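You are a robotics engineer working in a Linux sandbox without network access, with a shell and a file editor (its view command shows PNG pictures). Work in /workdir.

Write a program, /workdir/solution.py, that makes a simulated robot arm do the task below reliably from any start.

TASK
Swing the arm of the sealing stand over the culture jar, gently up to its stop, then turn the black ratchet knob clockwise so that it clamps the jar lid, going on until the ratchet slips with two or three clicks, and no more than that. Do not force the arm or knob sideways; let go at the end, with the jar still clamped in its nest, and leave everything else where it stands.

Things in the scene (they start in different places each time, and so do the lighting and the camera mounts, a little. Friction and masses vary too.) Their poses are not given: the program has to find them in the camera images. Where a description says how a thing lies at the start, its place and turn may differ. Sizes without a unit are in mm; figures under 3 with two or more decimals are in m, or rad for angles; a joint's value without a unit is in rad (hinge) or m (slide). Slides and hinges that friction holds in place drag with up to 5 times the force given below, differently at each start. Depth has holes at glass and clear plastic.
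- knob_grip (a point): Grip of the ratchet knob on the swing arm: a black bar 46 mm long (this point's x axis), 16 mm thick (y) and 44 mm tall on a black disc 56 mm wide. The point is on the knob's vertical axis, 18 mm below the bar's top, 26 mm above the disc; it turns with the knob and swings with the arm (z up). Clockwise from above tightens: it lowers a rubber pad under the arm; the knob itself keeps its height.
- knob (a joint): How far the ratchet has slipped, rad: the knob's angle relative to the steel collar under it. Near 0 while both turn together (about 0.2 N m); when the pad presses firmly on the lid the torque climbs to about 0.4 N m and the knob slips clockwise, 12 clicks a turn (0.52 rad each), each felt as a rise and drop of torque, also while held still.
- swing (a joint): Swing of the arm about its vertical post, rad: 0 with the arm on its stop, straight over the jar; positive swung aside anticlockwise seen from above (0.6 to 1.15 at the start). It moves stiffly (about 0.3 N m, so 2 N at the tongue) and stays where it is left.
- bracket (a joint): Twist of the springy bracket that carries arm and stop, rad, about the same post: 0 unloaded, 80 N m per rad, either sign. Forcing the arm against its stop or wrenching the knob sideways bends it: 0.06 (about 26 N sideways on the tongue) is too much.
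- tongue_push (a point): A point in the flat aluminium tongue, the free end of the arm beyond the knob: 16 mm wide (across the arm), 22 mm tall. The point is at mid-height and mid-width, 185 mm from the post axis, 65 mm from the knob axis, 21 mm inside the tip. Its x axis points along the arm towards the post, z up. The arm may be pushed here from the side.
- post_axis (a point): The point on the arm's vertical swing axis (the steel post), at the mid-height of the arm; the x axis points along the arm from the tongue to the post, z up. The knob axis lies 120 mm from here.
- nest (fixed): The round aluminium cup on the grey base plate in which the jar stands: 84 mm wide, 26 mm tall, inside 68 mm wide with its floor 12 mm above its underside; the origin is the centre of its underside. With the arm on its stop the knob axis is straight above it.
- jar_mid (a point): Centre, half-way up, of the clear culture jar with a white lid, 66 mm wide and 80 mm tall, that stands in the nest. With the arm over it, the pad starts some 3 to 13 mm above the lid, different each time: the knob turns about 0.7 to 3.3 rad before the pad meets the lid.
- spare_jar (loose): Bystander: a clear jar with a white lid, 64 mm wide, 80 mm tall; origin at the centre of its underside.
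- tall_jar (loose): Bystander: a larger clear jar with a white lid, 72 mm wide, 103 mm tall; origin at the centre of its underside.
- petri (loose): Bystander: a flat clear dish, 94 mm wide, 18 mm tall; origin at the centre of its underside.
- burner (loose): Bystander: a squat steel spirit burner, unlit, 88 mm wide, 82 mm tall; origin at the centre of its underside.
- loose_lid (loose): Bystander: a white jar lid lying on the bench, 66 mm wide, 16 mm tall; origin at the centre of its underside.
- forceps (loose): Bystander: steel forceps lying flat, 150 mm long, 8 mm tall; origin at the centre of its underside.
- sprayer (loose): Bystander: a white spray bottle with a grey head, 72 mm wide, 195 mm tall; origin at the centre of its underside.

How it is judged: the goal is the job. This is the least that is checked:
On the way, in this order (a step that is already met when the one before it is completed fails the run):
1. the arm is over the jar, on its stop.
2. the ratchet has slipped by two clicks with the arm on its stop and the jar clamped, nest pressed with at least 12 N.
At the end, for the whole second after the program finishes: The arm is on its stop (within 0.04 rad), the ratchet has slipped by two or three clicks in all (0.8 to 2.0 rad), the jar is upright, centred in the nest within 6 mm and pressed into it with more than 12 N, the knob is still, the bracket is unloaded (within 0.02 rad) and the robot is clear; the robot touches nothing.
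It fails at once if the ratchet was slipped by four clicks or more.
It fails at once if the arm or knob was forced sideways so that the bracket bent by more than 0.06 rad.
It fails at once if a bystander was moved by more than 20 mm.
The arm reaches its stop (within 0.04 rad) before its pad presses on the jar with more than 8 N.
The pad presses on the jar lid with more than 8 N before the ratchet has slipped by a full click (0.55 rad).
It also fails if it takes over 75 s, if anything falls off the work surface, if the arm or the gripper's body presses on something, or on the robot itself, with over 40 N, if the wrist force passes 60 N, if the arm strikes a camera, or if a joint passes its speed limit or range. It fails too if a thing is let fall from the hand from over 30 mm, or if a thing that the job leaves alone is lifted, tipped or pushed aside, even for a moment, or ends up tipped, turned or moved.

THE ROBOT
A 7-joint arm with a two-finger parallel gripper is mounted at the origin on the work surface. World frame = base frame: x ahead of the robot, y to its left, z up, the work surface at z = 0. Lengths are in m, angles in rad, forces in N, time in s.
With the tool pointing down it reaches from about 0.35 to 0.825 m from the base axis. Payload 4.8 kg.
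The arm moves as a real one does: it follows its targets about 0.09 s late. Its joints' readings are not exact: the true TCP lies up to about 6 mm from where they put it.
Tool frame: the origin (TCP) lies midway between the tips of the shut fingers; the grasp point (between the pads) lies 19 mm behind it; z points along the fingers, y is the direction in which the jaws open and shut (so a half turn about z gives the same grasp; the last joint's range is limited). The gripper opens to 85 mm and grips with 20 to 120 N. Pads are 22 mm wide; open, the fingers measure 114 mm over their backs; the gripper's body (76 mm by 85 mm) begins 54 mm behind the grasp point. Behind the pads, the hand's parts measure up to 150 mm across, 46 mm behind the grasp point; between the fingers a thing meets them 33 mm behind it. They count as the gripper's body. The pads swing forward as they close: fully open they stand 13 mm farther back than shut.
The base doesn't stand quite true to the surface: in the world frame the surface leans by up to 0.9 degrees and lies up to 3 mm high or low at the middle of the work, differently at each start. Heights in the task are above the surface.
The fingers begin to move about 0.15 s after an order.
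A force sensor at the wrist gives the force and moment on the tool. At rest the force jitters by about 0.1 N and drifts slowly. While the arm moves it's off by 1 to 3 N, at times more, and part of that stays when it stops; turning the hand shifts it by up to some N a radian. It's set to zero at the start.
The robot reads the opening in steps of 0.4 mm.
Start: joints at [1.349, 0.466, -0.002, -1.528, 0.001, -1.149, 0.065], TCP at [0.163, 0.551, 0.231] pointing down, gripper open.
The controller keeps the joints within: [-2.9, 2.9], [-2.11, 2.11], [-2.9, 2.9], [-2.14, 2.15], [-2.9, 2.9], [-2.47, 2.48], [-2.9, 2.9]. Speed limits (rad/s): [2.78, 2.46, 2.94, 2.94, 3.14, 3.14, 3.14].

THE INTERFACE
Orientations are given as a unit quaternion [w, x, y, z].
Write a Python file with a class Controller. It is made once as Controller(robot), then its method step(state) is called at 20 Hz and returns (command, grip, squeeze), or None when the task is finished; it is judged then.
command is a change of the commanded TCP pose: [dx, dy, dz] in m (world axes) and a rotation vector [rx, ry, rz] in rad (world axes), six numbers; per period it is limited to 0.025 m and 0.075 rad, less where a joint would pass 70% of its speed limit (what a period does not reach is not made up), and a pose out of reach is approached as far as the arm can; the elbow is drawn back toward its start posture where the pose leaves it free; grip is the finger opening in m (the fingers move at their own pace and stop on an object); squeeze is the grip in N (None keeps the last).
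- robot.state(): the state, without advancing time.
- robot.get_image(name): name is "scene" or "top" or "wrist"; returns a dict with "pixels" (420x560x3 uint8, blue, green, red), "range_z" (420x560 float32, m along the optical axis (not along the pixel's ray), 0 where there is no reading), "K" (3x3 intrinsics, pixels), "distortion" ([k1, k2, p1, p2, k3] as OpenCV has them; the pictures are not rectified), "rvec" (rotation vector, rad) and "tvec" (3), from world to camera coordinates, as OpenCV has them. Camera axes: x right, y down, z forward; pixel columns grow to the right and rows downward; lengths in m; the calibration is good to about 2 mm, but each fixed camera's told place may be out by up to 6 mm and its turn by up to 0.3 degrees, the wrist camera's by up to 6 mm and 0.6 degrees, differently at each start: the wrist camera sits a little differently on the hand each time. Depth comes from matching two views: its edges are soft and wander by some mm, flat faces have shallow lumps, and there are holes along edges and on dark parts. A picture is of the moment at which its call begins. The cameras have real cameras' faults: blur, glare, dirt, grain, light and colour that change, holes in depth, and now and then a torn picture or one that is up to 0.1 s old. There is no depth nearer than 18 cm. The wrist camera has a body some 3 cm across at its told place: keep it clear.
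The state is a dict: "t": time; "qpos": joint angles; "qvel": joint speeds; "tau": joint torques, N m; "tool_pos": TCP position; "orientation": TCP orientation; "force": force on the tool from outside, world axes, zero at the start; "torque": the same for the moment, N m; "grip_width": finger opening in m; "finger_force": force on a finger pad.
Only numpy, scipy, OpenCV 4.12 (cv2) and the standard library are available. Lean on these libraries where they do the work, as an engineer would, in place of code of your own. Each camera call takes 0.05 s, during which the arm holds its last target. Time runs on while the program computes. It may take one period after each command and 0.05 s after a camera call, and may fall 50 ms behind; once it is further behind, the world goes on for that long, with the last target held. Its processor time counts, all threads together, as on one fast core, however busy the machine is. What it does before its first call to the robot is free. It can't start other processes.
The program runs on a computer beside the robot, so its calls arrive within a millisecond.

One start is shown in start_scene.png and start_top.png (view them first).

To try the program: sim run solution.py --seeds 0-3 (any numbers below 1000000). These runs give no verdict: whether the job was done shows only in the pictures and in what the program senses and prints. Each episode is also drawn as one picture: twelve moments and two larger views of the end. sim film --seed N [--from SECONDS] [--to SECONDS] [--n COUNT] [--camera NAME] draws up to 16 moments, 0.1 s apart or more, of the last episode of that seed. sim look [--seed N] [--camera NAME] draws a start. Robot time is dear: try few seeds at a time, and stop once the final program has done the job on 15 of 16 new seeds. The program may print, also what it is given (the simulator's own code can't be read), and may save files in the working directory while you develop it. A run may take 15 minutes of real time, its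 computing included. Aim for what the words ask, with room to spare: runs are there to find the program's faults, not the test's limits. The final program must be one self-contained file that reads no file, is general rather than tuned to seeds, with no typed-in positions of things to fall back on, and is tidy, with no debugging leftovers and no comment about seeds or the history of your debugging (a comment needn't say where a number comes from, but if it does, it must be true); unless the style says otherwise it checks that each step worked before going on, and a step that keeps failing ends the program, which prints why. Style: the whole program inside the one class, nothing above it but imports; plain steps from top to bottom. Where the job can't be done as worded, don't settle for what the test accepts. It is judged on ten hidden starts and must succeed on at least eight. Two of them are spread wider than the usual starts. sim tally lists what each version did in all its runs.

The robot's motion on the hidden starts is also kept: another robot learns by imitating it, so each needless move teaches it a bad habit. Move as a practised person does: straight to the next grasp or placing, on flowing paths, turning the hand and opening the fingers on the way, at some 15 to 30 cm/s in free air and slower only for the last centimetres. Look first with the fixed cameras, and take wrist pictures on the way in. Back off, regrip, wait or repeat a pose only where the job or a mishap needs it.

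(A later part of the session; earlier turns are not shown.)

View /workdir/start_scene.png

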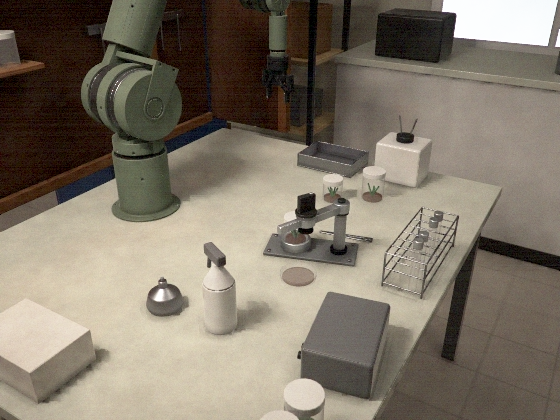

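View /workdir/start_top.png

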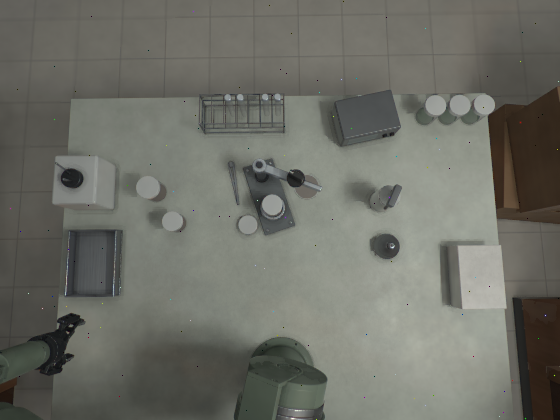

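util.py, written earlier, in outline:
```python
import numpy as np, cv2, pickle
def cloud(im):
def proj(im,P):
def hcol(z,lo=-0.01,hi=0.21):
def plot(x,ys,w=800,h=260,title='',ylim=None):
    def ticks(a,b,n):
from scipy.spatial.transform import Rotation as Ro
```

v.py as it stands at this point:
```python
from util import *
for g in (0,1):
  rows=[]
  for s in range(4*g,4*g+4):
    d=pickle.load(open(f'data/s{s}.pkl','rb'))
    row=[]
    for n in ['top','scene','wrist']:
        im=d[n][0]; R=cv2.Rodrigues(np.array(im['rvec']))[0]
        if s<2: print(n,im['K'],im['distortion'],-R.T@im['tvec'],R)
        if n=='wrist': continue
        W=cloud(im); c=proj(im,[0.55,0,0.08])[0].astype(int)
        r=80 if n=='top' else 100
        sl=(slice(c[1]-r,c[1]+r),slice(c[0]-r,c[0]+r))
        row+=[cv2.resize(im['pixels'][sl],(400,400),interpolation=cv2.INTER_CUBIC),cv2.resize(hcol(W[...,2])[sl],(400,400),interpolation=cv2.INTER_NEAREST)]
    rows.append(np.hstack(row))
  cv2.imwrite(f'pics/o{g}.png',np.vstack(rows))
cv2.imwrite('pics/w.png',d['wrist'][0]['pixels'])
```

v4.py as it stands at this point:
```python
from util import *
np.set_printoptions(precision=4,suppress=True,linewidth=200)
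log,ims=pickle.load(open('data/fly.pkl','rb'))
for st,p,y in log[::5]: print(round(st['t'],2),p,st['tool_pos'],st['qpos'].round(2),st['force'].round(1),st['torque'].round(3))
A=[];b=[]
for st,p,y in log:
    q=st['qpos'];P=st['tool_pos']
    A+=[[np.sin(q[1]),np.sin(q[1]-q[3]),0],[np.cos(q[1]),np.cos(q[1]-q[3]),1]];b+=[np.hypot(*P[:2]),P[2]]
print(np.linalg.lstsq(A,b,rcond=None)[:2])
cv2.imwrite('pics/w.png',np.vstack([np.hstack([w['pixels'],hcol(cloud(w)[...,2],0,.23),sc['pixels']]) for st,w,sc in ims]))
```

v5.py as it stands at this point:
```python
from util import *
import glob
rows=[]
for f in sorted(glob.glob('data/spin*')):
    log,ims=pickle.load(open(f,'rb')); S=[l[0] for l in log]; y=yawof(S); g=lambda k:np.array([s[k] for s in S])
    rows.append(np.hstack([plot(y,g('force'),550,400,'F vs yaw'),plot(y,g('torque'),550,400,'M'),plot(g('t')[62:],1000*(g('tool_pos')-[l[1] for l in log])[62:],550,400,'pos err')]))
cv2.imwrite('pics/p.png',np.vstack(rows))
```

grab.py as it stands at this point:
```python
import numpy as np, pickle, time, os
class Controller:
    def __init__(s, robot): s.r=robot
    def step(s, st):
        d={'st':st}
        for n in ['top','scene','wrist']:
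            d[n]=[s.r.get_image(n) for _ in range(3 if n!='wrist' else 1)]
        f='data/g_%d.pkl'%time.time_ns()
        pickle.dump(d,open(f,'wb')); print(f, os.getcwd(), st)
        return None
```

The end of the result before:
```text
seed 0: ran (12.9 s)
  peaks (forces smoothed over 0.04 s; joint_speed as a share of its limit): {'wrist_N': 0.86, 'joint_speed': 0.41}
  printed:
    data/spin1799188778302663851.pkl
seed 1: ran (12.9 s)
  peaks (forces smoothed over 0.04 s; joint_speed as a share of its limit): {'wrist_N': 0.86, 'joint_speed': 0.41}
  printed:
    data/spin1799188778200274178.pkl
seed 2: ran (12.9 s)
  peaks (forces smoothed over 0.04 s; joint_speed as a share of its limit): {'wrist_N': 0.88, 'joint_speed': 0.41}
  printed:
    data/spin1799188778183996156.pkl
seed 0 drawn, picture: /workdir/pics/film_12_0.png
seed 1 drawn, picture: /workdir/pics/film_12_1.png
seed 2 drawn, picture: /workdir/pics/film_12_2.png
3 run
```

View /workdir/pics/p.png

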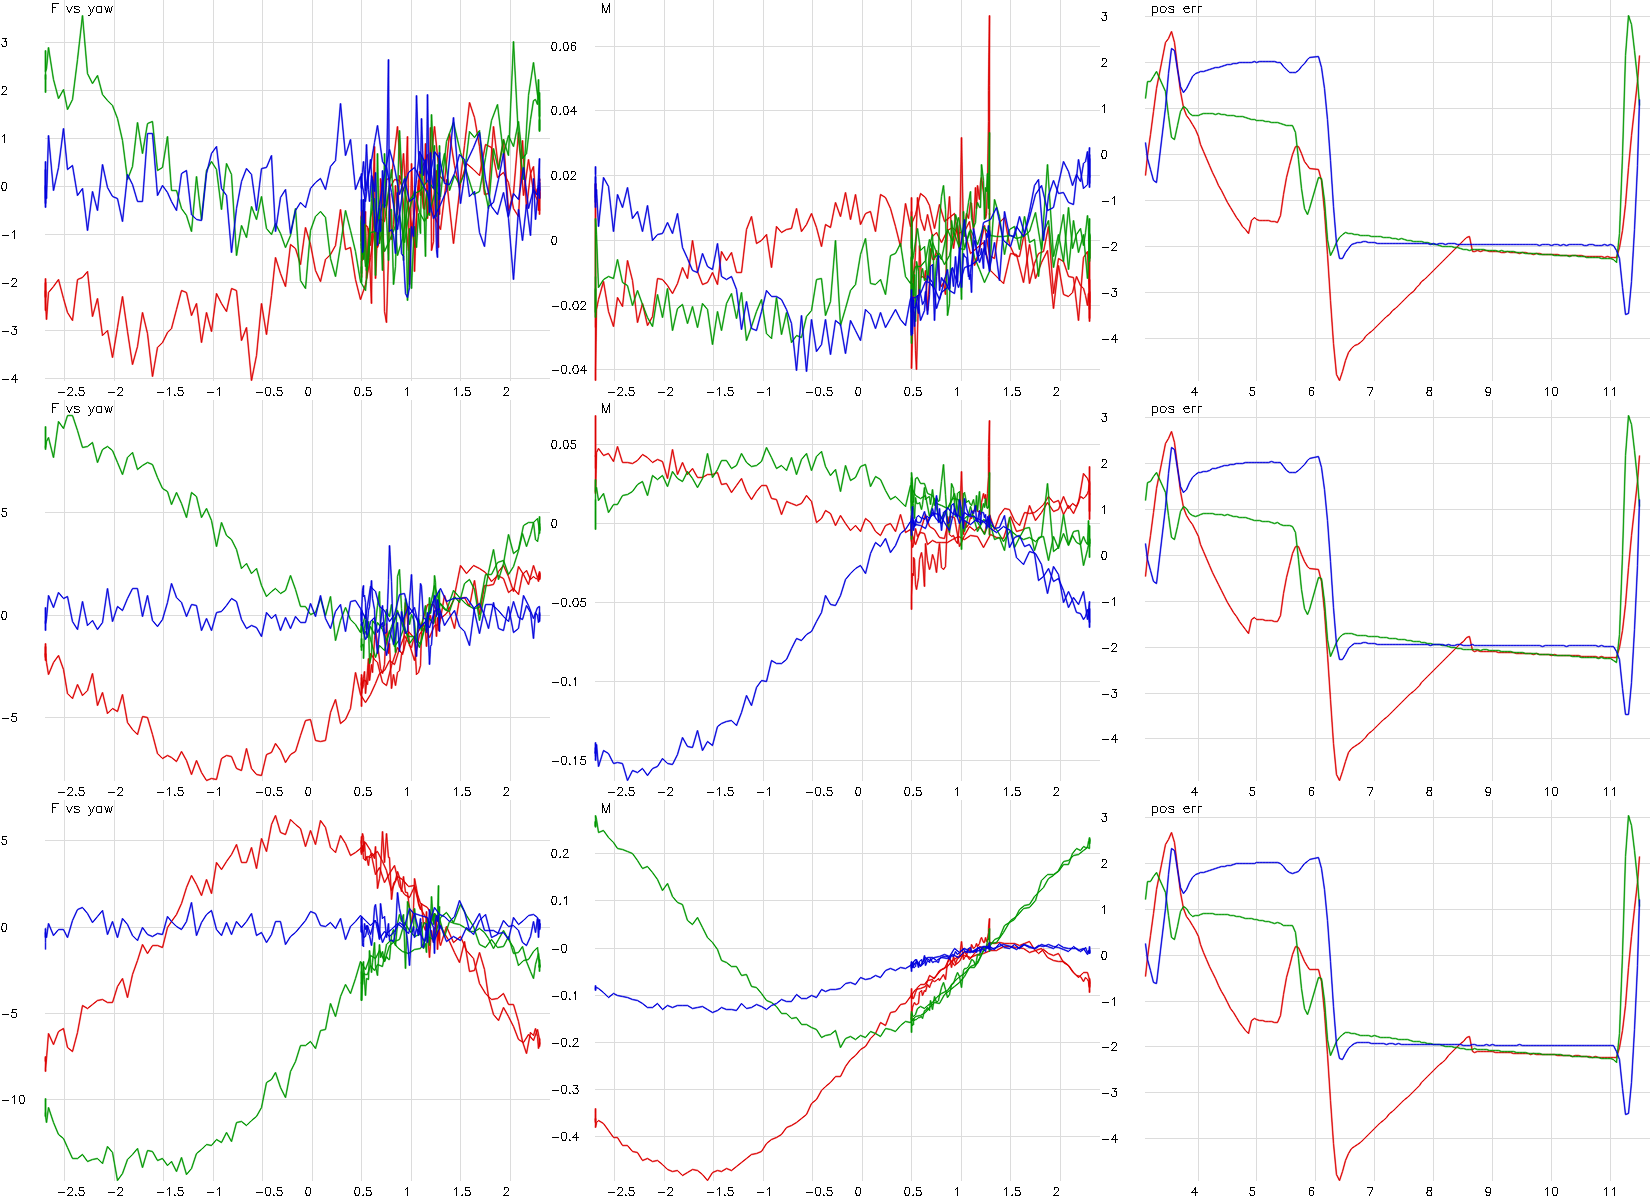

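```bash
cd /workdir; cat > v6.py <<'E'
from util import *
import glob
np.set_printoptions(precision=4,suppress=True,linewidth=200)
for f in sorted(glob.glob('data/spin*')):
    log,ims=pickle.load(open(f,'rb')); S=[l[0] for l in log]; y=yawof(S); g=lambda k:np.array([s[k] for s in S])
    F=g('force')@[1,1j,0]; m=g('t')<6; A=np.c_[np.ones(len(y)),np.exp(1j*y)]
    c=np.linalg.lstsq(A[m],F[m],rcond=None)[0]; r=F-A@c
    print(c,[np.round(r[i:i+15].mean(),1) for i in range(120,220,15)],r.std())
    A=np.c_[np.ones(len(y)),np.cos(y),np.sin(y)]; M=g('torque')[:,2]; r=M-A@np.linalg.lstsq(A[m],M[m],rcond=None)[0]; print([r[i:i+15].mean().round(3) for i in range(120,220,15)])
for i in list(range(104,130))+list(range(130,212,10))+list(range(212,226)): print(round(S[i]['t'],2),S[i]['qpos'],S[i]['tau'][:4].round(1),((S[i]['tool_pos']-log[i][1])*1000).round(1),round(y[i]-log[i][2],3))
E
python3 v6.py
```

```text
[-1.6754+0.6834j -0.2644-1.7562j] [np.complex128(0.5-0.1j), np.complex128(0.3-0.1j), np.complex128(-0.1-0.1j), np.complex128(0.3-0.2j), np.complex128(0.7-0.2j), np.complex128(0.2-0.2j), np.complex128(0.1+0.1j)] 0.8987764431054592
[np.float64(-0.002), np.float64(-0.001), np.float64(0.003), np.float64(0.003), np.float64(0.008), np.float64(0.006), np.float64(0.001)]
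[-2.6834+3.8933j -2.7361-3.595j ] [np.complex128(0.1j), np.complex128(-0.3-0.3j), np.complex128(-0.5-0.1j), np.complex128(-0.3-0.2j), np.complex128(-0.3+0.1j), np.complex128(0.3+0j), np.complex128(-0.3+0.5j)] 0.9391338891043246
[np.float64(-0.002), np.float64(-0.001), np.float64(-0.004), np.float64(-0.005), np.float64(-0.003), np.float64(-0.001), np.float64(-0.0)]
[-1.2947-7.0675j  7.2268+0.9505j] [np.complex128(-0.1-0.3j), np.complex128(0.1j), np.complex128(-0.4-0j), np.complex128(-0.5-0.4j), np.complex128(-0.3+0.1j), np.complex128(-0.3+0.6j), np.complex128(-0.1+0.1j)] 0.9510581981853591
[np.float64(-0.002), np.float64(0.002), np.float64(0.003), np.float64(0.003), np.float64(0.002), np.float64(0.0), np.float64(-0.001)]
5.3 [-0.0183  0.2525 -0.0071 -1.5916  0.0024 -1.3019 -2.2806] [-17.7 -81.7   7.8   6.7] [-1.5  0.7  2. ] -0.042
5.35 [-0.0196  0.2521 -0.0056 -1.5921  0.002  -1.3019 -2.2994] [-17.3 -81.4   7.6   6.8] [-1.5  0.7  2. ] -0.026
5.4 [-0.0201  0.2519 -0.0049 -1.5923  0.0018 -1.3014 -2.3126] [-16.4 -80.    6.6   6.1] [-1.3  0.7  2. ] -0.013
5.45 [-0.0202  0.2519 -0.0049 -1.5925  0.0017 -1.2998 -2.3201] [-11.8 -76.9   3.2   6.1] [-0.9  0.7  1.9] -0.005
5.5 [-0.0202  0.2519 -0.0049 -1.5928  0.0017 -1.2986 -2.3232] [ -4.1 -72.5  -3.    6.3] [-0.5  0.7  1.8] -0.002
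5.55 [-0.0202  0.2519 -0.0049 -1.5929  0.0017 -1.2977 -2.3246] [  3.3 -68.   -9.9   6.5] [-0.2  0.6  1.8] -0.001
5.6 [-0.0202  0.2519 -0.0049 -1.5929  0.0017 -1.297  -2.3254] [ 11.1 -63.4 -17.4   6.5] [0.  0.6 1.8] 0.0
5.65 [-0.0202  0.2519 -0.0051 -1.5929  0.0017 -1.2964 -2.3258] [ 19.5 -58.6 -21.4   6.9] [0.2 0.5 1.8] 0.0
5.7 [-0.0201  0.2519 -0.0064 -1.5929  0.0017 -1.296  -2.3262] [ 25.9 -53.3 -20.1   7.5] [ 0.2 -0.1  1.8] -0.001
5.75 [-0.0196  0.2519 -0.0083 -1.5929  0.0017 -1.2956 -2.3265] [ 25.6 -47.8 -17.    8.2] [ 0.  -0.7  1.9] -0.002
5.8 [-0.0184  0.2519 -0.0103 -1.5929  0.0017 -1.2953 -2.3268] [ 24.  -41.9 -14.9   9.1] [-0.1 -1.2  2. ] -0.002
5.85 [-0.017   0.2519 -0.012  -1.5929  0.0017 -1.2951 -2.327 ] [ 22.3 -35.6 -14.5  10.2] [-0.2 -1.3  2.1] -0.002
5.9 [-0.0155  0.2519 -0.0133 -1.5929  0.0017 -1.2949 -2.3273] [ 21.  -29.  -15.2  11.5] [-0.3 -1.2  2.1] 0.048
6.05 [-0.0122  0.252  -0.0153 -1.5929  0.0017 -1.2946 -2.3271] [ 32.6  -8.1 -25.   17.2] [-0.3 -0.5  2.1] 0.1
6.1 [-0.01    0.2527 -0.0176 -1.5929  0.0017 -1.2946 -2.3002] [ 39.3  -4.4 -32.5  24.7] [-0.6 -0.5  1.9] 0.123
6.15 [-0.0056  0.254  -0.0231 -1.5929  0.0017 -1.2946 -2.2591] [ 32.   -7.8 -27.3  32.5] [-1.2 -1.   1.4] 0.131
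6.2 [ 0.0001  0.256  -0.0306 -1.5929  0.0017 -1.2946 -2.2135] [ 25.2 -14.  -20.   40.2] [-2.2 -1.8  0.8] 0.134
6.25 [ 0.006   0.2582 -0.0385 -1.5929  0.0032 -1.2946 -2.1662] [ 22.1 -19.8 -16.1  47.7] [-3.2 -2.2 -0.1] 0.134
6.3 [ 0.0119  0.2606 -0.0459 -1.5929  0.0057 -1.2946 -2.1182] [ 21.2 -24.  -15.8  55.1] [-4.1 -2.  -1.1] 0.134
6.35 [ 0.0175  0.2629 -0.0528 -1.5925  0.0079 -1.2946 -2.0701] [ 21.3 -26.5 -17.   57.3] [-4.8 -1.9 -1.9] 0.134
6.4 [ 0.023   0.265  -0.0595 -1.5911  0.0097 -1.2946 -2.0218] [ 21.5 -27.2 -18.1  55.3] [-4.9 -1.8 -2.3] 0.135
6.45 [ 0.0282  0.267  -0.066  -1.589   0.0116 -1.2946 -1.9735] [ 21.7 -26.7 -18.6  53. ] [-4.7 -1.7 -2.3] 0.135
6.5 [ 0.0334  0.2688 -0.0725 -1.5868  0.0136 -1.2946 -1.9252] [ 21.9 -25.6 -18.6  51.8] [-4.5 -1.7 -2.2] 0.135
6.55 [ 0.0385  0.2705 -0.0791 -1.5848  0.0155 -1.2946 -1.8769] [ 22.  -24.4 -18.4  51.5] [-4.3 -1.7 -2. ] 0.135
6.6 [ 0.0435  0.2722 -0.0855 -1.5829  0.0175 -1.2946 -1.8286] [ 22.  -23.5 -18.4  51.7] [-4.2 -1.7 -2. ] 0.135
6.65 [ 0.0485  0.2738 -0.0919 -1.5812  0.0194 -1.2946 -1.7802] [ 22.  -23.  -18.4  52. ] [-4.2 -1.7 -1.9] 0.135
6.7 [ 0.0533  0.2755 -0.0982 -1.5795  0.0213 -1.2946 -1.7319] [ 22.  -22.9 -18.4  52.2] [-4.1 -1.7 -1.9] 0.135
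7.2 [ 0.0985  0.2925 -0.1573 -1.5632  0.0407 -1.2946 -1.2481] [ 21.8 -24.7 -19.1  52.1] [-3.5 -1.8 -1.9] 0.135
7.7 [ 0.1379  0.3085 -0.2103 -1.5486  0.0598 -1.2946 -0.7635] [ 21.7 -25.5 -19.7  51.9] [-2.9 -1.9 -1.9] 0.134
8.2 [ 0.1726  0.3237 -0.258  -1.5356  0.0784 -1.2946 -0.2782] [ 21.6 -26.2 -20.3  51.8] [-2.3 -2.  -1.9] 0.134
8.7 [ 0.2032  0.338  -0.3011 -1.524   0.0964 -1.296   0.2078] [ 21.5 -26.9 -20.8  51.8] [-2.1 -2.  -2. ] 0.134
9.2 [ 0.2302  0.3515 -0.3403 -1.5136  0.1137 -1.2978  0.6946] [ 21.5 -27.6 -21.4  51.6] [-2.1 -2.1 -2. ] 0.134
9.7 [ 0.2542  0.3643 -0.376  -1.5043  0.1304 -1.2997  1.182 ] [ 21.4 -28.2 -21.9  51.5] [-2.2 -2.1 -2. ] 0.134
10.2 [ 0.2757  0.3763 -0.4086 -1.4958  0.1463 -1.3016  1.6701] [ 21.3 -28.7 -22.4  51.4] [-2.2 -2.2 -2. ] 0.134
10.7 [ 0.2948  0.3877 -0.4383 -1.4882  0.1614 -1.3035  2.1589] [ 21.3 -29.3 -22.8  51.3] [-2.2 -2.2 -2. ] 0.133
10.8 [ 0.2984  0.3899 -0.444  -1.4867  0.1643 -1.3039  2.2567] [ 21.3 -29.4 -22.9  51.3] [-2.2 -2.2 -2. ] 0.133
10.85 [ 0.3001  0.391  -0.4468 -1.486   0.1658 -1.3041  2.3057] [ 21.2 -29.4 -23.   51.3] [-2.2 -2.2 -2. ] 0.133
10.9 [ 0.3019  0.3921 -0.4495 -1.4853  0.1672 -1.3043  2.3546] [ 21.2 -29.5 -23.   51.3] [-2.2 -2.2 -2. ] 0.133
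10.95 [ 0.3036  0.3932 -0.4523 -1.4846  0.1687 -1.3045  2.4035] [ 21.2 -29.5 -23.1  51.3] [-2.2 -2.2 -2. ] 0.133
11.0 [ 0.3053  0.3942 -0.455  -1.4839  0.1701 -1.3047  2.4525] [ 21.2 -29.6 -23.1  51.3] [-2.2 -2.3 -2. ] 0.083
11.05 [ 0.3068  0.3953 -0.4574 -1.4832  0.1713 -1.3049  2.4986] [  6.5 -44.7 -10.6  48.4] [-2.2 -2.3 -2. ] 0.036
11.1 [ 0.307   0.3957 -0.4578 -1.4832  0.1714 -1.3049  2.5206] [-18.6 -64.9  12.   43.2] [-2.2 -2.3 -2.1] 0.014
11.15 [ 0.3065  0.3956 -0.4561 -1.4832  0.1714 -1.3049  2.5309] [-37.1 -90.5  25.2  43.4] [-2.  -1.7 -2.3] 0.005
11.2 [ 0.3042  0.3955 -0.4504 -1.4832  0.1714 -1.3057  2.5365] [ -35.9 -111.    19.9   42.5] [-1.6  0.  -2.9] 0.002
11.25 [ 0.3002  0.3947 -0.442  -1.4832  0.171  -1.3069  2.5404] [ -31.  -120.7    9.4   40.4] [-1.1  2.2 -3.5] 0.002
11.3 [ 0.2952  0.3928 -0.433  -1.4832  0.1676 -1.3072  2.5435] [ -27.  -121.7    2.2   37.3] [-0.3  3.1 -3.5] 0.003
11.35 [ 0.2899  0.39   -0.4249 -1.4831  0.1628 -1.3074  2.5464] [ -24.  -116.2    0.8   32.9] [ 0.4  2.8 -2.8] 0.004
11.4 [ 0.2847  0.3864 -0.4179 -1.4832  0.1587 -1.3076  2.549 ] [ -22.1 -106.9    2.9   27.4] [ 1.   2.3 -1.6] 0.004
11.45 [ 0.2796  0.3825 -0.4119 -1.4832  0.1554 -1.3077  2.5515] [-21.2 -96.7   5.8  20.7] [ 1.6  1.7 -0.2] 0.002
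```

```bash
cd /workdir; cat > solution.py <<'E'
import cv2
import numpy as np
from scipy import ndimage
from scipy.optimize import least_squares
from scipy.spatial import KDTree
from scipy.spatial.transform import Rotation


class Controller:
    DT = 0.05

    LID_TOP, ARM_TOP, DISC_TOP, BAR_TOP = 0.104, 0.154, 0.171, 0.215
    LID_RADIUS, DISC_RADIUS = 0.033, 0.028
    KNOB_REACH = 0.120
    PUSH_REACH = 0.195
    THICKNESS = 0.016
    CLICK = np.pi / 6

    TONGUE_OPENING, KNOB_OPENING = 0.044, 0.068
    WRIST_RANGE = 2.78

    def __init__(self, robot):
        self.robot = robot
        self.state = robot.state()
        self.target = np.array(self.state["tool_pos"], float)
        self.yaw = 0.0
        self.yaw = self.hand_yaw()
        self.velocity, self.yaw_rate = np.zeros(3), 0.0
        self.opening, self.squeeze = self.TONGUE_OPENING, 60.0
        self.free_air = []
        self.job = self.run()

    def step(self, state):
        self.state = state
        return next(self.job, None)

    def run(self):
        try:
            self.find_stand()
            yield from self.fly_in_and_measure()
            yield from self.straddle_tongue()
            yield from self.swing_to_stop()
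            yield from self.move_to_knob()
            yield from self.grip_knob()
            yield from self.tighten()
            yield from self.let_go()
        except RuntimeError as reason:
            print("Stopped:", reason)

    def find_stand(self):
        for _ in range(4):
            pictures = [self.robot.get_image("top") for _ in range(2)]
            points, bench = self.points_above_bench(pictures)
            guess = self.search_stand(points)
            self.stand = guess and self.measure_stand(points, bench, guess)
            if self.stand:
                return
        raise RuntimeError("the top camera does not show the sealing stand")

    def fly_in_and_measure(self):
        heading = self.stand["heading"]
        lookout = self.on_arm(self.PUSH_REACH, heading, self.BAR_TOP + 0.075)
        line = np.linspace(self.target, lookout, 30)
        via = line[np.argmin(np.hypot(line[:, 0], line[:, 1]))]
        if np.hypot(*via[:2]) < 0.35:
            via[:2] *= 0.36 / np.hypot(*via[:2])
            yield from self.glide(via, heading, 0.30, within=0.08)
        yield from self.glide(lookout, heading, 0.30, within=0.035)
        views = []
        for _ in range(10):
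            points, bench = self.points_above_bench([self.robot.get_image("wrist")])
            yield self.steer(lookout, heading, 0.15)
            view = self.measure_stand(points, bench, self.stand)
            yield self.steer(lookout, heading, 0.15)
            if not view:
                continue
            for other in views:
                if all(np.linalg.norm(view[k] - other[k]) < limit for k, limit in
                       dict(post=0.002, bench=0.003, heading=0.02, stop=0.02, bar=0.08).items()):
                    self.stand = {k: (view[k] + other[k]) / 2 for k in view}
                    return
            views.append(view)
        raise RuntimeError("no two wrist pictures agree on where the stand is")

    def straddle_tongue(self):
        heading = self.stand["heading"]
        yield from self.glide(self.on_arm(self.PUSH_REACH, heading, self.ARM_TOP + 0.02), heading, 0.22, within=0.03)
        yield from self.glide(self.on_arm(self.PUSH_REACH, heading, self.ARM_TOP - 0.018), heading, 0.12, within=0.002)

    def swing_to_stop(self):
        start, stop, reach = self.stand["heading"], self.stand["stop"], self.PUSH_REACH
        slack = (self.TONGUE_OPENING - self.THICKNESS) / 2 / reach
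        self.fit_sensor_offset()
        angle, speed, pushes, drag = start, 0.0, [], []
        while True:
            to_post = self.stand["post"] - self.state["tool_pos"][:2]
            left = reach * self.wrap(self.angle_of(to_post) + slack - stop)
            pushes.append(self.load()[0] @ self.unit(self.yaw + np.pi / 2))
            if 0.010 < left < 0.05:
                drag.append(pushes[-1])
            if left <= 0.010 and min(pushes[-2:]) > np.median(drag) + 3.0:
                break
            if pushes[-1] > 17:
                raise RuntimeError("the arm is blocked before its stop")
            if left < -0.018:
                raise RuntimeError("the arm's stop was not felt over the jar")
            to_creep = max(reach * (angle + slack - stop) - 0.010, 0)
            speed = min(speed + 0.5 * self.DT, 0.15, 0.012 + np.sqrt(0.4 * to_creep))
            angle -= speed * self.DT / reach
            yield self.command(self.on_arm(reach, angle, self.ARM_TOP - 0.018), min(start, angle + slack))
        self.drag = np.median(drag)
        self.left = left
        print("stop", left, self.drag)

    def move_to_knob(self):
        stop = self.stand["stop"]
        clockwise = np.append(self.unit(stop + np.pi / 2), 0)
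        grasp = self.on_arm(self.KNOB_REACH, stop, self.DISC_TOP + 0.012)
        furthest = self.hand_yaw() + self.state["qpos"][6] + self.WRIST_RANGE - 0.1
        yaw = furthest - (furthest - stop - self.stand["bar"]) % np.pi
        clear = self.target - 0.012 * clockwise
        yield from self.glide(clear + [0, 0, 0.004], self.yaw, 0.08, within=0.006, free=False)
        clear[2] = grasp[2] + 0.055
        yield from self.glide(clear, self.yaw, 0.2, within=0.05)
        yield from self.glide(clear, yaw, 0.2, within=0.015)
        yield from self.glide(grasp + [0, 0, 0.050], yaw, 0.15, within=0.05)
        self.opening = self.KNOB_OPENING
        yield from self.glide(grasp + [0, 0, 0.045], yaw, 0.15, within=0.006)
        yield from self.glide(grasp, yaw, 0.08)

    def grip_knob(self):
        self.fit_sensor_offset()
        self.squeeze = 40.0
        held = 0
        for _ in range(60):
            self.opening = max(min(self.opening - 0.0015, self.THICKNESS + 0.014), 0.0)
            yield self.comply(0.0)
            held = held + 1 if self.state["finger_force"] > 10 else 0
            if held >= 4 and abs(self.state["grip_width"] - self.THICKNESS) < 0.005:
                self.opening = 0.0
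                return
        raise RuntimeError("the fingers did not close on the knob's bar")

    def tighten(self):
        rise = None
        while self.state["qpos"][6] < self.WRIST_RANGE - 0.1:
            yield self.comply(max(self.yaw_rate - 0.1, -0.7))
            if rise is None and self.load()[1] > 0.36:
                rise = self.yaw
            if rise is not None and rise - self.yaw > 1.5:
                break

    def let_go(self):
        self.opening = self.TONGUE_OPENING
        for _ in range(30):
            yield self.command(self.target, self.yaw)
            if self.state["grip_width"] > 0.03:
                break
        yield from self.glide(self.target + [0, 0, 0.08], self.yaw, 0.2, free=False)

    # Motion

    def command(self, position, yaw):
        move, turn = position - self.target, yaw - self.yaw
        self.velocity, self.yaw_rate = move / self.DT, turn / self.DT
        self.target, self.yaw = np.array(position), yaw
        return np.r_[move, 0.0, 0.0, turn], self.opening, self.squeeze

    def pursue(self, error, velocity, top_speed, acceleration):
        distance, change = np.linalg.norm(error), acceleration * self.DT
        braking = np.sqrt(1.4 * acceleration * distance + (0.35 * change) ** 2) - 0.35 * change
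        wanted = error / max(distance, 1e-9) * min(top_speed, braking, distance / self.DT)
        return velocity + (wanted - velocity) * change / max(np.linalg.norm(wanted - velocity), change)

    def steer(self, goal, yaw, speed):
        velocity = self.pursue(goal - self.target, self.velocity, speed, 0.7)
        yaw_rate = self.pursue(yaw - self.yaw, self.yaw_rate, 1.45, 4.0)
        return self.command(self.target + velocity * self.DT, self.yaw + yaw_rate * self.DT)

    def glide(self, goal, yaw, speed, within=None, free=True):
        while (np.linalg.norm(goal - self.target) > (within or 1e-4)
               or (within is None and abs(yaw - self.yaw) > 1e-3)):
            if free:
                if self.state["force"][2] > 15:
                    raise RuntimeError("the hand came down on something")
                self.free_air.append([self.hand_yaw(), *self.state["force"][:2], self.state["torque"][2]])
            yield self.steer(goal, yaw, speed)

    def comply(self, yaw_rate):
        excess = self.load()[0] - 3.0 * self.unit(self.stand["stop"] + np.pi / 2)
        velocity = np.clip(-0.0008 * excess, -0.015, 0.015)
        return self.command(self.target + np.append(velocity, 0) * self.DT, self.yaw + yaw_rate * self.DT)

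    # Touch

    def hand_yaw(self):
        x_axis = Rotation.from_quat(np.roll(self.state["orientation"], -1)).apply([1, 0, 0])
        return self.yaw + self.wrap(self.angle_of(x_axis) - self.yaw)

    def fit_sensor_offset(self):
        yaw, fx, fy, mz = np.array(self.free_air).T
        basis = np.c_[np.ones(len(yaw)), np.exp(1j * yaw)]
        self.force_offset = np.linalg.lstsq(np.r_[basis, [[0, 0.4]]], np.r_[fx + 1j * fy, 0], rcond=None)[0]
        basis = np.c_[np.ones(len(yaw)), self.unit(yaw)]
        self.torque_offset = np.linalg.lstsq(np.r_[basis, 0.2 * np.eye(3)[1:]], np.r_[mz, 0, 0], rcond=None)[0]

    def load(self):
        yaw = self.hand_yaw()
        offset = self.force_offset @ [1, np.exp(1j * yaw)]
        return (np.array([offset.real, offset.imag]) - self.state["force"][:2],
                self.state["torque"][2] - self.torque_offset @ [1, *self.unit(yaw)])

    # Vision

    def points_above_bench(self, pictures):
        picture = pictures[0]
        depths = np.array([p["range_z"] for p in pictures])
        depth = depths.sum(0) / np.maximum((depths > 0).sum(0), 1)
        rows, columns = np.nonzero(depth)
        rays = cv2.undistortPoints(np.float32(np.c_[columns, rows])[:, None],
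                                   np.array(picture["K"]), np.array(picture["distortion"]))[:, 0]
        rotation = cv2.Rodrigues(np.array(picture["rvec"], float))[0]
        points = (np.c_[rays, np.ones(len(rays))] * depth[rows, columns, None] - np.ravel(picture["tvec"])) @ rotation
        sample, bench = points[::23], np.zeros(3)
        for band in (0.03, 0.012, 0.006):
            flat = sample[np.abs(sample[:, 2] - sample[:, :2] @ bench[:2] - bench[2]) < band]
            bench = np.linalg.lstsq(np.c_[flat[:, :2], np.ones(len(flat))], flat[:, 2], rcond=None)[0]
        points[:, 2] -= points[:, :2] @ bench[:2] + bench[2]
        return points[(points[:, 2] > 0.08) & (points[:, 2] < 0.24)], bench

    def search_stand(self, points):
        points = points[np.abs(np.hypot(points[:, 0], points[:, 1]) - 0.58) < 0.35]
        tops = points[np.abs(points[:, 2] - self.BAR_TOP) < 0.012, :2]
        if len(tops) == 0:
            return None
        tree, heights = KDTree(points[:, :2]), np.append(points[:, 2], 0.0)

        def match(places, expected):
            nearest = tree.query(np.stack([places.real, places.imag], -1), distance_upper_bound=0.005)[1]
            return np.mean(np.abs(heights[nearest] - expected) < 0.014, axis=-1)

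        spine = np.r_[-0.075:-0.034:0.01, 0.04:0.131:0.01]
        bare = np.r_[spine[::3] + 0.035j, spine[::3] - 0.035j, -0.1, -0.11, -0.12, 0.16]
        expected = np.r_[np.full(len(spine), self.ARM_TOP + 0.003), np.zeros(len(bare))]
        knobs = np.unique(np.round(tops / 0.005), axis=0) * 0.005 @ [1, 1j]
        headings = np.arange(-np.pi, np.pi, 0.06)
        score = match(knobs[:, None, None] + np.exp(1j * headings)[:, None] * np.r_[spine, bare], expected)
        i, j = np.unravel_index(np.argmax(ndimage.uniform_filter1d(score, 3, mode="wrap")), score.shape)
        post = knobs[i] + self.KNOB_REACH * np.exp(1j * headings[j])
        stops = headings[j] - np.arange(0.3, 1.6, 0.03)
        ring = 0.026 * np.exp(1j * np.arange(12) * np.pi / 6)
        lid = match((post - self.KNOB_REACH * np.exp(1j * stops))[:, None] + ring, self.LID_TOP)
        if score[i, j] < 0.7 or lid.max() < 0.4:
            return None
        return dict(post=np.array([post.real, post.imag]), heading=headings[j],
                    stop=stops[lid == lid.max()].mean(), bar=0.0)

    def measure_stand(self, points, bench, guess):
        xy, height = points[:, :2], points[:, 2]
        heading = guess["heading"]
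        knob = guess["post"] - self.KNOB_REACH * self.unit(heading)
        lid = guess["post"] - self.KNOB_REACH * self.unit(guess["stop"])

        along, across = (xy - knob) @ self.unit(heading), (xy - knob) @ self.unit(heading + np.pi / 2)
        arm = (np.abs(np.abs(along) - 0.066) < 0.026) & (np.abs(across) < 0.035) & (np.abs(height - self.ARM_TOP) < 0.012)
        if min(np.sum(arm & (along > 0)), np.sum(arm & (along < 0))) < 15:
            return None
        lift = np.median(height[arm]) - self.ARM_TOP
        height = height - lift
        arm &= np.abs(height - self.ARM_TOP) < 0.005
        heading += self.wrap(self.angle_of(xy[arm & (along > 0)].mean(0) - xy[arm & (along < 0)].mean(0)) - heading)

        near_knob = np.linalg.norm(xy - knob, axis=1) < 0.05
        disc = xy[near_knob & (height > self.DISC_TOP - 0.007)]
        bar = xy[near_knob & (height > self.BAR_TOP - 0.012)]
        cap = xy[(np.linalg.norm(xy - lid, axis=1) < 0.055) & (np.abs(height - self.LID_TOP) < 0.005)]
        if min(len(disc), len(bar), len(cap)) < 25:
            return None
        knob, lid = self.circle_centre(disc, self.DISC_RADIUS), self.circle_centre(cap, self.LID_RADIUS)
        post = knob + self.KNOB_REACH * self.unit(heading)
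        if abs(np.linalg.norm(post - lid) - self.KNOB_REACH) > 0.007:
            return None
        bar_angle = self.angle_of(np.linalg.eigh(np.cov(bar.T))[1][:, 1]) - heading
        return dict(post=post, heading=heading,
                    stop=heading + self.wrap(self.angle_of(post - lid) - heading),
                    bar=guess["bar"] + self.wrap(2 * (bar_angle - guess["bar"])) / 2,
                    bench=bench @ [*lid, 1] + lift, chk=np.linalg.norm(post - lid))

    def circle_centre(self, xy, radius):
        xy = xy[np.linalg.norm(xy - np.median(xy, axis=0), axis=1) < radius + 0.010]
        rim = xy[np.argmax(xy @ self.unit(np.arange(48) * np.pi / 24).T, axis=0)]
        fit = least_squares(lambda c: np.linalg.norm(rim - c[:2], axis=1) - c[2],
                            [*xy.mean(0), radius], loss="cauchy", f_scale=0.001)
        return fit.x[:2]

    # Geometry

    def on_arm(self, reach, heading, height):
        return np.append(self.stand["post"] - reach * self.unit(heading), self.stand["bench"] + height)

    @staticmethod
    def unit(angle):
        return np.stack([np.cos(angle), np.sin(angle)], axis=-1)

    @staticmethod
    def angle_of(vector):
        return np.arctan2(vector[1], vector[0])

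    @staticmethod
    def wrap(angle):
        return (angle + np.pi) % (2 * np.pi) - np.pi
E
cat > off.py <<'E'
from util import *
import time, solution
np.set_printoptions(precision=4,suppress=True,linewidth=200)
class R:
    def __init__(s,d): s.d=d; s.i=0
    def state(s): return s.d['st']
    def get_image(s,n): s.i+=1; return s.d[n][s.i%3]
fm=lambda d:{k:np.round(v,4).tolist() for k,v in d.items()}
for s in range(7,-1,-1):
    c=solution.Controller(R(pickle.load(open(f'data/s{s}.pkl','rb')))); t=time.process_time(); c.find_stand(); print(s,round(time.process_time()-t,3),c.robot.i,fm(c.stand))
log,ims=pickle.load(open('data/fly.pkl','rb'))
for st,w,_ in ims[:2]:
    t=time.process_time(); p,b=c.points_above_bench([w]); t1=time.process_time(); v=c.measure_stand(p,b,c.stand); print(t1-t,time.process_time()-t1,fm(v),b)
    print(np.histogram(p[:,2],np.arange(.095,.225,.002))[0])
E
python3 off.py
cat > mkdev.sh <<'E'
sed 's/^class Controller:/class Base:/' solution.py > dev.py
cat >> dev.py <<'F'

import pickle, time
class Spy:
    def __init__(s,r): s.r=r; s.ims=[]
    def state(s): return s.r.state()
    def get_image(s,n):
        st=s.r.state(); im=s.r.get_image(n); s.ims.append((n,st,im)); return im
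class Controller(Base):
    def __init__(s,r): super().__init__(Spy(r)); s.log=[]
    def measure_stand(s,*a):
        v=super().measure_stand(*a); print(round(s.state['t'],2),v and {k:np.round(x,4).tolist() for k,x in v.items()}); return v
    def step(s,st):
        c=super().step(st)
        g=s.job.gi_yieldfrom
        ld=s.load() if getattr(s,'force_offset',None) is not None else (np.zeros(2),0)
        s.log.append(dict(st,target=s.target.copy(),cyaw=s.yaw,yaw=s.hand_yaw(),F=ld[0],M=ld[1],phase=g.__name__ if g else ''))
        if c is None:
            f='data/r%d.pkl'%time.time_ns(); pickle.dump((s.log,s.robot.ims,getattr(s,'stand',None)),open(f,'wb')); print('LOG',f)
        return c
F
sim run dev.py --seeds $1 | tee out.txt | grep -v -e LOG -e drawn
awk '/^seed [0-9]+:/{s=$2+0} /LOG/{system("mv "$2" data/run"s".pkl")}' out.txt; grep drawn out.txt | head -1
E
cat > pl.py <<'E'
from util import *
import sys
rows=[]
for s in sys.argv[1:]:
    L,ims,S=pickle.load(open(f'data/run{s}.pkl','rb')); g=lambda k:np.array([l[k] for l in L]); ph=g('phase'); t=g('t')
    h=S['stop']; B=np.array([[np.cos(h),-np.sin(h)],[np.sin(h),np.cos(h)]]); F=np.c_[g('F')@B,g('force')[:,2]]
    a=np.nonzero(ph=='swing_to_stop')[0]; a=np.arange(a[0],min(a[-1]+15,len(t))); b=np.isin(ph,['grip_knob','tighten','let_go'])
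    if b.sum()<2: b=a
    P=(g('tool_pos')[:,:2]-S['post'])@B+[.12,0]; T=(g('target')[:,:2]-S['post'])@B+[.12,0]
    rows.append(np.hstack([plot(t[a],F[a],350,300,s+' swing F rad,tan,z'),plot(t[b],F[b],450,300,'knob F'),plot(t[b],1000*np.c_[P,T][b],400,300,'pos, target'),plot(g('yaw')[b][0]-g('yaw')[b],g('M')[b],700,300,'M')]))
cv2.imwrite('pics/p.png',np.vstack(rows))
E
```

```text
7 0.233 2 {'post': [0.6141, 0.0298], 'heading': 0.3876, 'stop': -0.359, 'bar': -0.478, 'bench': 0.0052, 'chk': 0.1229}
6 0.318 2 {'post': [0.6157, -0.0327], 'heading': 0.5216, 'stop': -0.0812, 'bar': -1.1423, 'bench': 0.0065, 'chk': 0.1221}
5 0.286 2 {'post': [0.6435, -0.0039], 'heading': 0.2045, 'stop': -0.6385, 'bar': -1.0414, 'bench': 0.0024, 'chk': 0.1206}
4 0.318 2 {'post': [0.6188, -0.0199], 'heading': 0.8571, 'stop': -0.0012, 'bar': -0.83, 'bench': 0.0013, 'chk': 0.1218}
3 0.317 2 {'post': [0.5859, -0.1082], 'heading': 0.8914, 'stop': 0.032, 'bar': -0.6005, 'bench': 0.0023, 'chk': 0.1178}
2 0.275 2 {'post': [0.6022, -0.1308], 'heading': 0.1211, 'stop': -0.7272, 'bar': -0.8079, 'bench': 0.003, 'chk': 0.122}
1 0.283 2 {'post': [0.6759, 0.1064], 'heading': 1.1923, 'stop': 0.3985, 'bar': -0.8237, 'bench': -0.0051, 'chk': 0.1233}
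0 0.304 2 {'post': [0.548, -0.0583], 'heading': 0.9411, 'stop': -0.1141, 'bar': -0.0403, 'bench': 0.0035, 'chk': 0.1188}
0.06718035600000016 0.030408254000000134 {'post': [0.5429, -0.0704], 'heading': 0.9331, 'stop': -0.1353, 'bar': -0.0247, 'bench': 0.0058, 'chk': 0.1206} [-0.01    0.0063  0.0082]
[ 184  187  198  205  602 1616  265  177  166  170  197  187  220  201  213  208  204  208  208  201  209  208  200  229  246  215  215  212  213  335 1628  481  786  210   74  118  334  168  713
  171   94   98   94  103  104   97   91  120  147  451  349   16   18   14   13   16   19   22   39   94  540  114    4    1]
0.07953163900000026 0.030870471999999705 {'post': [0.5434, -0.0707], 'heading': 0.9324, 'stop': -0.1408, 'bar': 0.0229, 'bench': 0.0059, 'chk': 0.1207} [-0.0099  0.0064  0.0083]
[ 212  210  217  234  713 2100  263  160  174  171  166  184  145  146  126  128  136  134  142  128  137  141  145  161  163  168  175  156  160  365 2199  540  900  256  105  151  376  202  991
  237  107  121  114  110  109  113  110  120  122  298  238   19   10   19   15   27   22   31   48   62  414   58    1    3]
```

```bash
cd /workdir; python3 - <<'E'
s=open('solution.py').read()
a=s.index("    def points_above_bench"); b=s.index("    def search_stand")
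s=s[:a]+'''    def look(self, camera, frames=1):
        pictures = [self.robot.get_image(camera) for _ in range(frames)]
        picture = pictures[0]
        depths = np.array([p["range_z"] for p in pictures])
        depth = depths.sum(0) / np.maximum((depths > 0).sum(0, dtype=np.float32), 1)
        if camera not in self.rays:
            x, y = cv2.initInverseRectificationMap(np.array(picture["K"]), np.array(picture["distortion"]),
                                                   np.eye(3), np.eye(3), depth.shape[::-1], cv2.CV_32FC1)
            self.rays[camera] = x, y
        x, y = self.rays[camera]
        to_world = cv2.Rodrigues(np.array(picture["rvec"], float))[0].T
        points = cv2.transform(cv2.merge([x * depth, y * depth, depth]),
                               np.c_[to_world, -to_world @ np.ravel(picture["tvec"])]).reshape(-1, 3)
        sample, bench = points[::23].astype(float), np.zeros(3)
        for band in (0.03, 0.012, 0.006):
            flat = sample[np.abs(sample[:, 2] - sample[:, :2] @ bench[:2] - bench[2]) < band]
            bench = np.linalg.lstsq(np.c_[flat[:, :2], np.ones(len(flat))], flat[:, 2], rcond=None)[0]
        points[:, 2] -= points[:, 0] * bench[0] + points[:, 1] * bench[1] + bench[2]
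        return points[(points[:, 2] > 0.08) & (points[:, 2] < 0.24) & (depth.ravel() > 0)].astype(float), bench

'''+s[b:]
s=s.replace('''            pictures = [self.robot.get_image("top") for _ in range(2)]
            points, bench = self.points_above_bench(pictures)
''','''            points, bench = self.look("top", frames=2)
''').replace('self.points_above_bench([self.robot.get_image("wrist")])','self.look("wrist")').replace("        self.free_air = []\n","        self.free_air = []\n        self.rays = {}\n")
s=s.replace('''        bar_angle = self.angle_of(np.linalg.eigh(np.cov(bar.T))[1][:, 1]) - heading
''','''        _, sides, degrees = cv2.minAreaRect(np.float32(bar - knob) * 1000)
        bar_angle = np.radians(degrees if sides[0] > sides[1] else degrees + 90) - heading
''')
open('solution.py','w').write(s)
s=open('off.py').read()
s=s.replace("p,b=c.points_above_bench([w])","c.robot.d['wrist']=[w]*3; p,b=c.look('wrist')").replace("    print(np.hist","    #print(np.hist")
open('off.py','w').write(s)
E
python3 off.py && bash mkdev.sh 1-2 && python3 pl.py 1 2
```

View /workdir/pics/p.png

```text
7 0.094 2 {'post': [0.6141, 0.0298], 'heading': 0.3876, 'stop': -0.3578, 'bar': -0.4693, 'bench': 0.0051, 'chk': 0.1229}
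6 0.085 2 {'post': [0.6157, -0.0327], 'heading': 0.5216, 'stop': -0.0812, 'bar': -1.2062, 'bench': 0.0065, 'chk': 0.1221}
5 0.078 2 {'post': [0.6435, -0.0039], 'heading': 0.2045, 'stop': -0.6385, 'bar': -1.0532, 'bench': 0.0024, 'chk': 0.1206}
4 0.085 2 {'post': [0.6188, -0.0199], 'heading': 0.8571, 'stop': -0.0012, 'bar': -0.8743, 'bench': 0.0013, 'chk': 0.1218}
3 0.085 2 {'post': [0.5859, -0.1082], 'heading': 0.8914, 'stop': 0.032, 'bar': -0.6464, 'bench': 0.0025, 'chk': 0.1178}
2 0.078 2 {'post': [0.6022, -0.1308], 'heading': 0.1211, 'stop': -0.7272, 'bar': -0.7909, 'bench': 0.003, 'chk': 0.122}
1 0.078 2 {'post': [0.6759, 0.1064], 'heading': 1.1923, 'stop': 0.3985, 'bar': -0.8066, 'bench': -0.0051, 'chk': 0.1233}
0 0.088 2 {'post': [0.548, -0.0583], 'heading': 0.9411, 'stop': -0.1141, 'bar': 0.0222, 'bench': 0.0035, 'chk': 0.1188}
0.036955634000000126 0.006291511999999999 {'post': [0.5429, -0.0704], 'heading': 0.9331, 'stop': -0.1353, 'bar': -0.0322, 'bench': 0.0058, 'chk': 0.1206} [-0.0098  0.0064  0.0082]
0.002699470999999898 0.005780233000000079 {'post': [0.5434, -0.0707], 'heading': 0.9324, 'stop': -0.1408, 'bar': -0.0198, 'bench': 0.0059, 'chk': 0.1207} [-0.01    0.0063  0.0083]
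seed 1: ran (16.95 s, 0.05 s of it while the program computed)
  peaks (forces smoothed over 0.04 s; joint_speed as a share of its limit): {'wrist_N': 22.22, 'joint_speed': 0.43}
  printed:
    0.0 {'post': [0.6774, 0.1062], 'heading': 1.1828, 'stop': 0.3859, 'bar': -0.7573, 'bench': -0.005, 'chk': 0.1246}
    2.95 {'post': [0.6749, 0.0913], 'heading': 1.1951, 'stop': 0.4097, 'bar': -0.8927, 'bench': 0.0013, 'chk': 0.1214}
    3.1 {'post': [0.6743, 0.0915], 'heading': 1.1945, 'stop': 0.4125, 'bar': -0.8731, 'bench': 0.0012, 'chk': 0.1213}
    stop -0.0050350410084472495 4.178472665580211
seed 2: ran (18.95 s, 0.05 s of it while the program computed)
  peaks (forces smoothed over 0.04 s; joint_speed as a share of its limit): {'wrist_N': 42.11, 'joint_speed': 0.51}
  printed:
    0.0 {'post': [0.6045, -0.1304], 'heading': 0.1272, 'stop': -0.7087, 'bar': -0.7086, 'bench': 0.0025, 'chk': 0.1237}
    2.9 {'post': [0.5909, -0.1406], 'heading': 0.1093, 'stop': -0.7292, 'bar': -0.7179, 'bench': -0.0001, 'chk': 0.1199}
    3.05 {'post': [0.5909, -0.1407], 'heading': 0.1093, 'stop': -0.727, 'bar': -0.7265, 'bench': -0.0002, 'chk': 0.1201}
    stop -0.010066169838708748 2.937637491205831
2 run
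seed 1 drawn, picture: /workdir/pics/film_14_1.png
```

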